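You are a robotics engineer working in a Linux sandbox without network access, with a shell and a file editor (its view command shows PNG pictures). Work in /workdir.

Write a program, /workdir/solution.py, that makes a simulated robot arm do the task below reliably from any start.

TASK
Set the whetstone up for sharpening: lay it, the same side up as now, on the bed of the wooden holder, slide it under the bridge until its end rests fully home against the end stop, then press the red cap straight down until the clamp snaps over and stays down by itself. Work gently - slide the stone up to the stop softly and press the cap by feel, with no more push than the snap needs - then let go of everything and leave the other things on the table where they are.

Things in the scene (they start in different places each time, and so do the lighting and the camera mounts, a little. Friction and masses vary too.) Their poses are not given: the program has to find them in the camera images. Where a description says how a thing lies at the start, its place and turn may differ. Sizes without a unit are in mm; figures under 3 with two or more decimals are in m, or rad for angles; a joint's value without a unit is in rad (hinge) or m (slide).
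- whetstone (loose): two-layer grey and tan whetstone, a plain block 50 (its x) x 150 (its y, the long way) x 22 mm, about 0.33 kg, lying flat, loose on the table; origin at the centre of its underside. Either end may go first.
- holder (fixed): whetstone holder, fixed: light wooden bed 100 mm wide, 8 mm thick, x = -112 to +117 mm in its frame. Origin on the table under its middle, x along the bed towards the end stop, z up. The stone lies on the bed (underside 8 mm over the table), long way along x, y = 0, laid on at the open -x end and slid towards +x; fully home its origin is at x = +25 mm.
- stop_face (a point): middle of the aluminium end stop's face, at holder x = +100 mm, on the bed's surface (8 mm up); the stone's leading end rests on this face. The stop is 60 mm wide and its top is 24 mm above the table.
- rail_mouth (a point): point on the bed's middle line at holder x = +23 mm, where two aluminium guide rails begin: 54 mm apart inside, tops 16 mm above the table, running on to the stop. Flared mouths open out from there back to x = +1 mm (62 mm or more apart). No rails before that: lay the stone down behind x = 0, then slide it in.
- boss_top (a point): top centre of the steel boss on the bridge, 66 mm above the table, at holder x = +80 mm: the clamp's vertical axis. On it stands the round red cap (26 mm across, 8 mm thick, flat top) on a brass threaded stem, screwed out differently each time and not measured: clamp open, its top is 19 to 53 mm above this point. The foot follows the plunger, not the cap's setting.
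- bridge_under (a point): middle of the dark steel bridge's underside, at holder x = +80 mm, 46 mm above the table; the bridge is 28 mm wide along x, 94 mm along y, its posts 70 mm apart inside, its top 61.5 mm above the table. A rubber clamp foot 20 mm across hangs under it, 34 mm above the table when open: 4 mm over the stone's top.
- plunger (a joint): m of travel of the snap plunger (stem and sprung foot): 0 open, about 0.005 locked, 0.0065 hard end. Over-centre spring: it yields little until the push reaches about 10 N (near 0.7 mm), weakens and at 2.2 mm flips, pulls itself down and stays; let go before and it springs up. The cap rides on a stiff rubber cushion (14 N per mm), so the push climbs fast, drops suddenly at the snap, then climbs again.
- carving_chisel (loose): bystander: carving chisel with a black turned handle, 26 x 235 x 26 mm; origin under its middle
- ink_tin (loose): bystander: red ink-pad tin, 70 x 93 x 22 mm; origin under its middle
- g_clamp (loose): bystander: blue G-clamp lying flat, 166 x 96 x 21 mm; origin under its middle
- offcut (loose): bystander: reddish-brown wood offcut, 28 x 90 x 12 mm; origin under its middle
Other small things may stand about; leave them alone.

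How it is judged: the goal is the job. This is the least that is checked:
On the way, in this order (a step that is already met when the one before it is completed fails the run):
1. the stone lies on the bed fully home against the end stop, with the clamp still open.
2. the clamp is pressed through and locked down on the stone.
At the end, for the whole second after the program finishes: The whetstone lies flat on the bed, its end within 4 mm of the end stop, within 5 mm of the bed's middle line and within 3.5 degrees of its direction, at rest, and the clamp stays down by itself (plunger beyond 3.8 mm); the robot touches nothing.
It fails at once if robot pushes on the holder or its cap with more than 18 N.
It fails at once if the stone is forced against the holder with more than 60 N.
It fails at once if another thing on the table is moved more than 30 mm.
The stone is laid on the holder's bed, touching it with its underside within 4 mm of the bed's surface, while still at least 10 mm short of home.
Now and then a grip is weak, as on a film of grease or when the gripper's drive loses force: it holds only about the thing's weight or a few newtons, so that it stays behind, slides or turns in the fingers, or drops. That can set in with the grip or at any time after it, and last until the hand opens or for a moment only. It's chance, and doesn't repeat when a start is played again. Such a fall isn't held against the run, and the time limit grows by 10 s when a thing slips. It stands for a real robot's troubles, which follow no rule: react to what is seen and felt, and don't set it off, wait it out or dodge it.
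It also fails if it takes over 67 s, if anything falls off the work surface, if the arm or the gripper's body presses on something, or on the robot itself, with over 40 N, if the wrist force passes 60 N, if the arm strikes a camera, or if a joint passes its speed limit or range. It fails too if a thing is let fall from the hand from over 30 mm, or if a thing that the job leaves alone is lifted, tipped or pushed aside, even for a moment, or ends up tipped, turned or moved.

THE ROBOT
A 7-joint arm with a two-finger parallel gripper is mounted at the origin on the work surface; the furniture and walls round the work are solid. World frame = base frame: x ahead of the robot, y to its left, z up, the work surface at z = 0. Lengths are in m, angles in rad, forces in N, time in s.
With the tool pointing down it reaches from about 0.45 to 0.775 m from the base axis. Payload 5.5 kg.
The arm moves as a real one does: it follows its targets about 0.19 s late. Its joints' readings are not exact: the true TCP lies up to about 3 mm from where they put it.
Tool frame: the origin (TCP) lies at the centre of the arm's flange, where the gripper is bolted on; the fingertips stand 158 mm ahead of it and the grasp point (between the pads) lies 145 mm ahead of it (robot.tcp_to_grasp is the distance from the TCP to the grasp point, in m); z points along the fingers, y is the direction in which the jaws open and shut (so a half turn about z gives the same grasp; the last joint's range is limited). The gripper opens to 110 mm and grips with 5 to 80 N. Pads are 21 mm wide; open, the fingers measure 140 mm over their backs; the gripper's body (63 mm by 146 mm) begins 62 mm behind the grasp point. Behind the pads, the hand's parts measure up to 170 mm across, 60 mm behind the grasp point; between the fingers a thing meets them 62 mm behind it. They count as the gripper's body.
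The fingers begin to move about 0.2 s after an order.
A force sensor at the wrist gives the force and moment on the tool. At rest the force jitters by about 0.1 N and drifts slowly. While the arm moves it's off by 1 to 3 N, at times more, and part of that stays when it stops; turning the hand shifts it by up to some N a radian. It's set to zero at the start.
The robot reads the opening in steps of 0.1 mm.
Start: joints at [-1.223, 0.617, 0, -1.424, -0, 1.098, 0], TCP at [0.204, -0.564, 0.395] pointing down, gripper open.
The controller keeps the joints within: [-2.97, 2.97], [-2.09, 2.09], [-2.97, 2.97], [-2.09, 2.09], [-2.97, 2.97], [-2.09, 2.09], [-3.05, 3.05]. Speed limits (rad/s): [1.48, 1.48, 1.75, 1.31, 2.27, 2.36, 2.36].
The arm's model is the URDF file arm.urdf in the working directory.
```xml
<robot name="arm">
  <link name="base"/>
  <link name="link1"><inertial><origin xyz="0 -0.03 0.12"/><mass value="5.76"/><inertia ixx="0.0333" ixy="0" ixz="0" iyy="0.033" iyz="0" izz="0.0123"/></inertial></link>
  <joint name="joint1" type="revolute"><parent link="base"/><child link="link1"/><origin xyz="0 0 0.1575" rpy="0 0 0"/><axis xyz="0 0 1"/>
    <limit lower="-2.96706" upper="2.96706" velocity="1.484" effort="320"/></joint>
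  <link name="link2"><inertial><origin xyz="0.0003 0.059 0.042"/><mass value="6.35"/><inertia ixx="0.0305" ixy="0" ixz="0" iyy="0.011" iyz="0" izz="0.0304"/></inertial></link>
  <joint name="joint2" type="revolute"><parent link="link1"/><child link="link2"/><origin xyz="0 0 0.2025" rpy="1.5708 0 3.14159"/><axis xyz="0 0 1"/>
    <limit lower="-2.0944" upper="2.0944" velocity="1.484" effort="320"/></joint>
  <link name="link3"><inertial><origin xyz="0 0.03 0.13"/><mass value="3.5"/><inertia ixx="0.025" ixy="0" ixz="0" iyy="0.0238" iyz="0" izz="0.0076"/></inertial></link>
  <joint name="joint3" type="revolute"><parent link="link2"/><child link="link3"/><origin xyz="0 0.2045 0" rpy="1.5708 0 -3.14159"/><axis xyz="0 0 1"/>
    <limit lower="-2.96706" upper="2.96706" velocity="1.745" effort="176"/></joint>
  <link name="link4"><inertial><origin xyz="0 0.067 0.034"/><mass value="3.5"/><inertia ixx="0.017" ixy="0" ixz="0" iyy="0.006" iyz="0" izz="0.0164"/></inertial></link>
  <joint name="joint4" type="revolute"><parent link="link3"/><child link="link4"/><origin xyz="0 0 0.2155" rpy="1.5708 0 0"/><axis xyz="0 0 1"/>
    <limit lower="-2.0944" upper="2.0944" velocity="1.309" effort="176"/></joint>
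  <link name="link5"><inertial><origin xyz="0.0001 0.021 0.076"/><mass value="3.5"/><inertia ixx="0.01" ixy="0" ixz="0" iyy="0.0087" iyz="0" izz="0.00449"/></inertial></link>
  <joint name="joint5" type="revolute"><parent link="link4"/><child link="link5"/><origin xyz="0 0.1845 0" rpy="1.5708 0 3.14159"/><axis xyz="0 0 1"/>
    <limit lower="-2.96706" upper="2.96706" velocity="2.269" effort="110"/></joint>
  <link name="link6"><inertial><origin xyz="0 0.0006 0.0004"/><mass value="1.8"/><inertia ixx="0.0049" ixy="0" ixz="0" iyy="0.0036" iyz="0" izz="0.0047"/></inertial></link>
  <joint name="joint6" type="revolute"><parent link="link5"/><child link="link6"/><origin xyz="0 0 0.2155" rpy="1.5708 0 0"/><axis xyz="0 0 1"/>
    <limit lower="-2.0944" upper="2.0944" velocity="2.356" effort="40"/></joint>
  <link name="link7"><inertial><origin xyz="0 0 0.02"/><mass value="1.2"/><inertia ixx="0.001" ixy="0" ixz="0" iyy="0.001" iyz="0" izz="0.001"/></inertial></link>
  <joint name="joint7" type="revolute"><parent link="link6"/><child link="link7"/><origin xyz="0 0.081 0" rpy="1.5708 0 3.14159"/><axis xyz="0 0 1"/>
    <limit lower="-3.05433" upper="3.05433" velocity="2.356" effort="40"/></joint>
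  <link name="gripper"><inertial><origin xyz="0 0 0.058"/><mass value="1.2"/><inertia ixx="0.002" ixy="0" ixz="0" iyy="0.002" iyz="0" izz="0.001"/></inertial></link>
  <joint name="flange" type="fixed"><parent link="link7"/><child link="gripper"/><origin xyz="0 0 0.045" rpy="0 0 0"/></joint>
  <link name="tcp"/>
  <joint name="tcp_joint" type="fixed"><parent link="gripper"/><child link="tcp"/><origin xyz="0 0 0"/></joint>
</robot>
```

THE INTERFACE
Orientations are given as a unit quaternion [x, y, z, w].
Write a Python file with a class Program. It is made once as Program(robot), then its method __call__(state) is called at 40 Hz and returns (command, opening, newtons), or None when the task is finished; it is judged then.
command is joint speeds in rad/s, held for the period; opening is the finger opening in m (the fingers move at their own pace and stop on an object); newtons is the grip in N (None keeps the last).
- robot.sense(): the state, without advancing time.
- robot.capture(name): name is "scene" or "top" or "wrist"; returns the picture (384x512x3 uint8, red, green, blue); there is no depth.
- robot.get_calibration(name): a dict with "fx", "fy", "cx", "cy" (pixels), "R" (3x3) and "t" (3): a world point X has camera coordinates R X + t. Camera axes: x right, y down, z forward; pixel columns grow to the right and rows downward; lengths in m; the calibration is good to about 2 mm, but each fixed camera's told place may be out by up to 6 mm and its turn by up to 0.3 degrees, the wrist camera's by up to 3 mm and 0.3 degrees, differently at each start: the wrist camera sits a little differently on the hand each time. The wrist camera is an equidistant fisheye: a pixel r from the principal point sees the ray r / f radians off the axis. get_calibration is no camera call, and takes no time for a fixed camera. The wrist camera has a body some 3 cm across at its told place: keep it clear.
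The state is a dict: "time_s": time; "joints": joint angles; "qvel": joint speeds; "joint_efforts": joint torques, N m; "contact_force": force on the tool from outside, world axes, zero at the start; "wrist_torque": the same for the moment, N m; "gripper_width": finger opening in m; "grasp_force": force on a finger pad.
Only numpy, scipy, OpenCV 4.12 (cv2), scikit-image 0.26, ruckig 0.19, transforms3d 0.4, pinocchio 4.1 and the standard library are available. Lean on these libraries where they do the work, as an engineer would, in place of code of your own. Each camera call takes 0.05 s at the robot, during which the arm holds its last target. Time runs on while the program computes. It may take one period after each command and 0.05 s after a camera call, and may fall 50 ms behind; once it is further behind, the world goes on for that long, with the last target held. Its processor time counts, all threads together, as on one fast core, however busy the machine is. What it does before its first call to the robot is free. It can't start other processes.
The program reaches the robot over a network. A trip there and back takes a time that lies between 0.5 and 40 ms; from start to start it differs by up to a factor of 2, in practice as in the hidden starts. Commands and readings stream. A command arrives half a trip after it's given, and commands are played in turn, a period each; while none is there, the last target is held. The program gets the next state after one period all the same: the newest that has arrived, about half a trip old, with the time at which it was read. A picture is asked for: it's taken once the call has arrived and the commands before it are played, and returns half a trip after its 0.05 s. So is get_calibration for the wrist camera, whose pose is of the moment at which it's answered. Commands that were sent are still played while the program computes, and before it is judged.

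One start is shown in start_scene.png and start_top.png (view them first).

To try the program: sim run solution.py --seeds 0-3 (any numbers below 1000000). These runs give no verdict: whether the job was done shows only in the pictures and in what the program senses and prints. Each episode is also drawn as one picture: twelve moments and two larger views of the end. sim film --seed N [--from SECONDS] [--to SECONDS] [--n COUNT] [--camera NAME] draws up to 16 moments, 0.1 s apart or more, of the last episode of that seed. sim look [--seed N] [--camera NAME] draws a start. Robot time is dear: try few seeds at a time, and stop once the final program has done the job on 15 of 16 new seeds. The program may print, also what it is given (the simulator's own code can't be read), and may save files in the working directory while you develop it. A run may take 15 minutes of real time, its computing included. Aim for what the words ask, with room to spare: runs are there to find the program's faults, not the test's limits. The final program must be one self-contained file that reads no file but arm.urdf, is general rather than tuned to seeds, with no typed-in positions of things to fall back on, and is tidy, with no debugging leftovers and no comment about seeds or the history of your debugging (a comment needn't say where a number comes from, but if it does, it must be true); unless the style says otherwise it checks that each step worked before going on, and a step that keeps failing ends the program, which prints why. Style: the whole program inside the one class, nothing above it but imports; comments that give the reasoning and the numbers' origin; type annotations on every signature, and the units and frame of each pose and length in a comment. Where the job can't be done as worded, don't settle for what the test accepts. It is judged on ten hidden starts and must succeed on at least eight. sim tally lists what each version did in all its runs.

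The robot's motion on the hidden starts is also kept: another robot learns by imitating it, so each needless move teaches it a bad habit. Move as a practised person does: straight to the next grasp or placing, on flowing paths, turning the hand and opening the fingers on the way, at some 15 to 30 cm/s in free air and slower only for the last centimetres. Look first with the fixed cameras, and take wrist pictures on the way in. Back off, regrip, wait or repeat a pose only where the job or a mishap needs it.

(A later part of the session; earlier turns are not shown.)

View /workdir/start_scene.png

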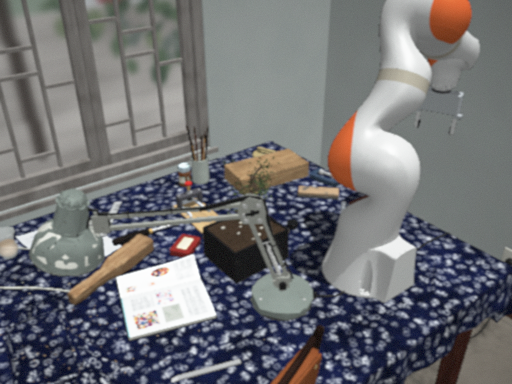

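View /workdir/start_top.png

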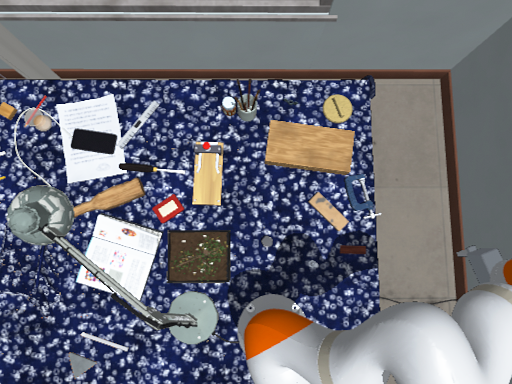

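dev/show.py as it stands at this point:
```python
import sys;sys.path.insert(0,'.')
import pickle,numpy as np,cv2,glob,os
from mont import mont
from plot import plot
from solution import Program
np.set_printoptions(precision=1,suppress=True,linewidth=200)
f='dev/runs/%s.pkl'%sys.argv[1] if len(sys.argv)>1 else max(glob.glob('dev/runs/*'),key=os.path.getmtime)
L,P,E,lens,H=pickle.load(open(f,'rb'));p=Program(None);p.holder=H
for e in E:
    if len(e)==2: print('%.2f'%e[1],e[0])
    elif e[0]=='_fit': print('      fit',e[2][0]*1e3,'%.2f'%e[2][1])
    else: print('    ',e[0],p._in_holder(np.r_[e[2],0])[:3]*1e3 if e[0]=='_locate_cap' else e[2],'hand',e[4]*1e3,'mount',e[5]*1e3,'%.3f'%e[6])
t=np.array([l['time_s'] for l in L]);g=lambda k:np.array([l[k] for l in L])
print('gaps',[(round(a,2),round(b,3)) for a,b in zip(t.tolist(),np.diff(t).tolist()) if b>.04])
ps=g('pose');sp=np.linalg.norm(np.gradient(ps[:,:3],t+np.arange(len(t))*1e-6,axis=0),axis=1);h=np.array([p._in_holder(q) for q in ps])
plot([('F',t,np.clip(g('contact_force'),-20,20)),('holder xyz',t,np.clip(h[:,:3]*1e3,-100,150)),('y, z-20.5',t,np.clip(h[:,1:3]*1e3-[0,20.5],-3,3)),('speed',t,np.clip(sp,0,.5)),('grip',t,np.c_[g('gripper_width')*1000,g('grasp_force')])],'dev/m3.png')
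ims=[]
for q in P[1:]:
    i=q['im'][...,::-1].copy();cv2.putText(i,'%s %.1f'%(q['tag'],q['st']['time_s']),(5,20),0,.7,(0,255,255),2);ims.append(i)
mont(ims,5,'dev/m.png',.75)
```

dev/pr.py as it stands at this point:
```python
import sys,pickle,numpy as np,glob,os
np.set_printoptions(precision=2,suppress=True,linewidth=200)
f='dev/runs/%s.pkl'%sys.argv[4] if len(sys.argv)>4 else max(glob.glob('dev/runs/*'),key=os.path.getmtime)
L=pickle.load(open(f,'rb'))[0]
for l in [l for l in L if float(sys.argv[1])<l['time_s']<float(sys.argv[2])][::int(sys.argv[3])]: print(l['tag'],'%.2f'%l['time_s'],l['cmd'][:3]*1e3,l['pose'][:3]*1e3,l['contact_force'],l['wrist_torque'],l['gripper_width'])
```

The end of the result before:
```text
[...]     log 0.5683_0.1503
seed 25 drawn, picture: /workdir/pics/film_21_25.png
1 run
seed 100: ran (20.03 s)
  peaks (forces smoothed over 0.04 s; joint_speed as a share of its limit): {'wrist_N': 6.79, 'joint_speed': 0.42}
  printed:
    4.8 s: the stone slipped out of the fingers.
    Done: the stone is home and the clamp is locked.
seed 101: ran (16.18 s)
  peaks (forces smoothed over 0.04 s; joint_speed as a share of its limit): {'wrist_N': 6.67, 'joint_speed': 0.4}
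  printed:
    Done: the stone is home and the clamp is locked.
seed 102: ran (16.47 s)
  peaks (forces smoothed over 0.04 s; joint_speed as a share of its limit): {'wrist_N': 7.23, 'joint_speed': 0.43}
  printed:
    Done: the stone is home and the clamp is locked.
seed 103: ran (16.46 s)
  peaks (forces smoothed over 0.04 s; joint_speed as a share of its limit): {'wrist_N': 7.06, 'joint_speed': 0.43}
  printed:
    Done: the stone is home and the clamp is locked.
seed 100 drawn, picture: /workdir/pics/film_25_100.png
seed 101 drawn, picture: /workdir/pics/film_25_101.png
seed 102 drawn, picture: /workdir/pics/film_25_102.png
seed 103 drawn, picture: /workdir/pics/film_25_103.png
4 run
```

```bash
cd /workdir; python dev/show.py 0.5683_0.1503 | tail -22;  python dev/pr.py 14.2 15.9 2 0.5683_0.1503
```

View /workdir/dev/m3.png

View /workdir/pics/film_25_101.png

```text
6.24 _touch_down
      fit [ 499.2  160.8   10.3 -122.5    1.6] 0.98
     _refine_in_hand True hand [ -0.1   0.  -10.4   0.    1.3] mount [ 79.6   8.3 139.2] 0.000
      fit [ 575.9  151.     1.2 -123.7   -0. ] 1.00
     _refine_holder None hand [ -0.1   0.  -10.4   0.    1.3] mount [ 79.6   8.3 139.2] 0.000
7.53 _slide
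11.46 _release
     _slot_shows (np.True_, np.False_) hand [ -0.1   0.  -10.4   0.    1.3] mount [ 79.6   8.3 139.2] 0.000
11.68 _let_go
11.72 _find_stone_again
12.74 _pick
      fit [ 592.3  149.5    8.  -106.6    5.4] 0.88
     _refine_stone None hand [ -0.1   0.  -10.4   0.    1.3] mount [ 79.6   8.3 139.2] 0.000
      fit [ 575.5  151.9    0.8 -121.8   -0. ] 0.95
     _refine_holder None hand [ -0.1   0.  -10.4   0.    1.3] mount [ 79.6   8.3 139.2] 0.000
14.76 _slide
15.48 _release
     _slot_shows (np.True_, np.False_) hand [  8.    0.  -12.5   0.    5.4] mount [ 79.6   8.3 139.2] 0.000
     _locate_cap [ 80.5  -0.7 111.5] hand [  8.    0.  -12.5   0.    5.4] mount [ 79.6   8.3 139.2] 0.000
15.75 _lock_clamp
17.40 _press
gaps [(0.0, 0.092), (2.39, 0.092), (3.86, 0.092), (6.17, 0.092), (7.47, 0.092), (11.61, 0.092), (12.68, 0.092), (13.29, 0.092), (15.63, 0.092)]
_pick 14.21 [584.33 150.35  20.51] [584.33 150.36  30.34] [ 0.37  0.07 -0.76] [ 0.   -0.01  0.01] 0.073988
_pick 14.26 [584.33 150.35  20.5 ] [584.3  150.32  27.04] [ 0.75  0.39 -0.07] [ 0.01 -0.01 -0.  ] 0.073988
_pick 14.31 [584.33 150.35  20.5 ] [584.28 150.35  24.69] [ 0.09  0.79 -0.21] [-0.01 -0.01  0.  ] 0.073988
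_pick 14.36 [584.33 150.35  20.5 ] [584.24 150.32  23.08] [ 0.15  0.44 -0.1 ] [ 0.   -0.    0.01] 0.073988
_pick 14.41 [584.33 150.35  20.5 ] [584.27 150.32  22.11] [-0.17  0.15 -0.1 ] [ 0. -0.  0.] 0.073988
_pick 14.46 [584.33 150.35  20.5 ] [584.3  150.31  21.49] [-0.03  0.11  0.24] [ 0.   -0.01 -0.  ] 0.073988
_pick 14.51 [584.33 150.35  20.5 ] [584.31 150.34  21.1 ] [-0.03 -0.14  0.18] [ 0.   -0.01  0.  ] 0.071762
_pick 14.56 [584.33 150.35  20.5 ] [584.33 150.37  20.88] [-0.19  0.14  0.33] [ 0.   -0.01  0.  ] 0.067734
_pick 14.61 [584.33 150.35  20.5 ] [584.33 150.35  20.74] [-0.15  0.02  0.19] [ 0. -0.  0.] 0.06307
_pick 14.66 [584.33 150.35  20.5 ] [584.3  150.36  20.62] [-0.27 -0.01  0.17] [ 0.   -0.01  0.01] 0.058194
_pick 14.71 [584.33 150.35  20.5 ] [584.34 150.37  20.59] [-0.11 -0.09  0.27] [ 0.01 -0.   -0.  ] 0.053318
_slide 14.76 [584.33 150.35  20.5 ] [584.32 150.34  20.56] [-0.44  0.24  0.84] [-0.08 -0.02  0.03] 0.049926
_slide 14.81 [584.33 150.38  20.5 ] [584.34 150.35  20.57] [-0.58 -0.11  1.39] [-0.07  0.08  0.04] 0.049926
_slide 14.86 [584.35 150.49  20.51] [584.33 150.35  20.55] [-0.65 -0.16  1.84] [-0.08  0.09  0.03] 0.049926
_slide 14.91 [584.36 150.64  20.51] [584.37 150.38  20.59] [-0.66 -0.23  1.91] [-0.08  0.07  0.05] 0.049926
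_slide 14.96 [584.38 150.78  20.52] [584.36 150.37  20.58] [-0.43 -0.09  2.13] [-0.09  0.06  0.05] 0.049926
_slide 15.01 [584.39 150.85  20.52] [584.35 150.4   20.54] [-0.05 -0.07  1.84] [-0.1   0.04  0.05] 0.049926
_slide 15.06 [584.39 150.86  20.53] [584.35 150.5   20.56] [-0.11 -0.35  1.57] [-0.1   0.02  0.04] 0.049926
_slide 15.11 [584.45 150.85  20.53] [584.41 150.6   20.58] [-0.27 -0.3   1.31] [-0.1   0.01  0.04] 0.049926
_slide 15.16 [584.9  150.8   20.53] [584.4  150.66  20.55] [-0.03 -0.18  1.33] [-0.1   0.01  0.04] 0.049926
_slide 15.21 [585.93 150.67  20.54] [584.44 150.77  20.56] [-0.36 -0.3   1.32] [-0.1   0.04  0.04] 0.049926
_slide 15.26 [587.24 150.51  20.54] [584.48 150.74  20.56] [-1.45 -0.14  2.14] [-0.07  0.23  0.03] 0.049926
_slide 15.31 [588.46 150.36  20.55] [584.76 150.71  20.56] [-1.89 -0.03  2.4 ] [-0.04  0.31  0.  ] 0.049926
_slide 15.36 [589.21 150.27  20.55] [585.31 150.72  20.57] [-1.87  0.27  2.19] [-0.02  0.29 -0.  ] 0.049926
_slide 15.41 [589.48 150.24  20.56] [586.14 150.6   20.57] [-1.51  0.    2.15] [-0.    0.27  0.01] 0.049926
_slide 15.46 [589.61 150.22  20.56] [587.04 150.55  20.58] [-1.18 -0.    1.77] [-0.    0.26  0.01] 0.049926
_release 15.51 [589.38 150.25  20.56] [587.29 150.47  20.55] [-14.13   0.86  13.01] [0.15 2.77 0.05] 0.049926
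_release 15.56 [589.38 150.25  20.56] [587.37 150.49  20.53] [-19.71   0.96  17.57] [0.18 3.88 0.04] 0.049926
_release 15.61 [589.38 150.25  20.56] [587.43 150.46  20.5 ] [-22.46   1.05  19.74] [ 0.16  4.4  -0.07] 0.049926
_release 15.72 [589.38 150.25  20.56] [588.43 150.43  20.52] [ 3.18  0.02 -0.43] [ 0.04 -0.23 -0.  ] 0.054696
_lock_clamp 15.78 [589.38 150.25  20.63] [589.26 150.29  20.64] [ 0.22 -0.07  0.34] [-0.01 -0.05 -0.  ] 0.06201
_lock_clamp 15.82 [589.38 150.25  21.13] [589.33 150.26  20.62] [-0.02 -0.13  0.12] [ 0.   -0.01 -0.  ] 0.06466
_lock_clamp 15.88 [589.38 150.25  22.46] [589.34 150.26  20.58] [-0.4   0.04  0.03] [ 0.01 -0.01 -0.01] 0.065508
```

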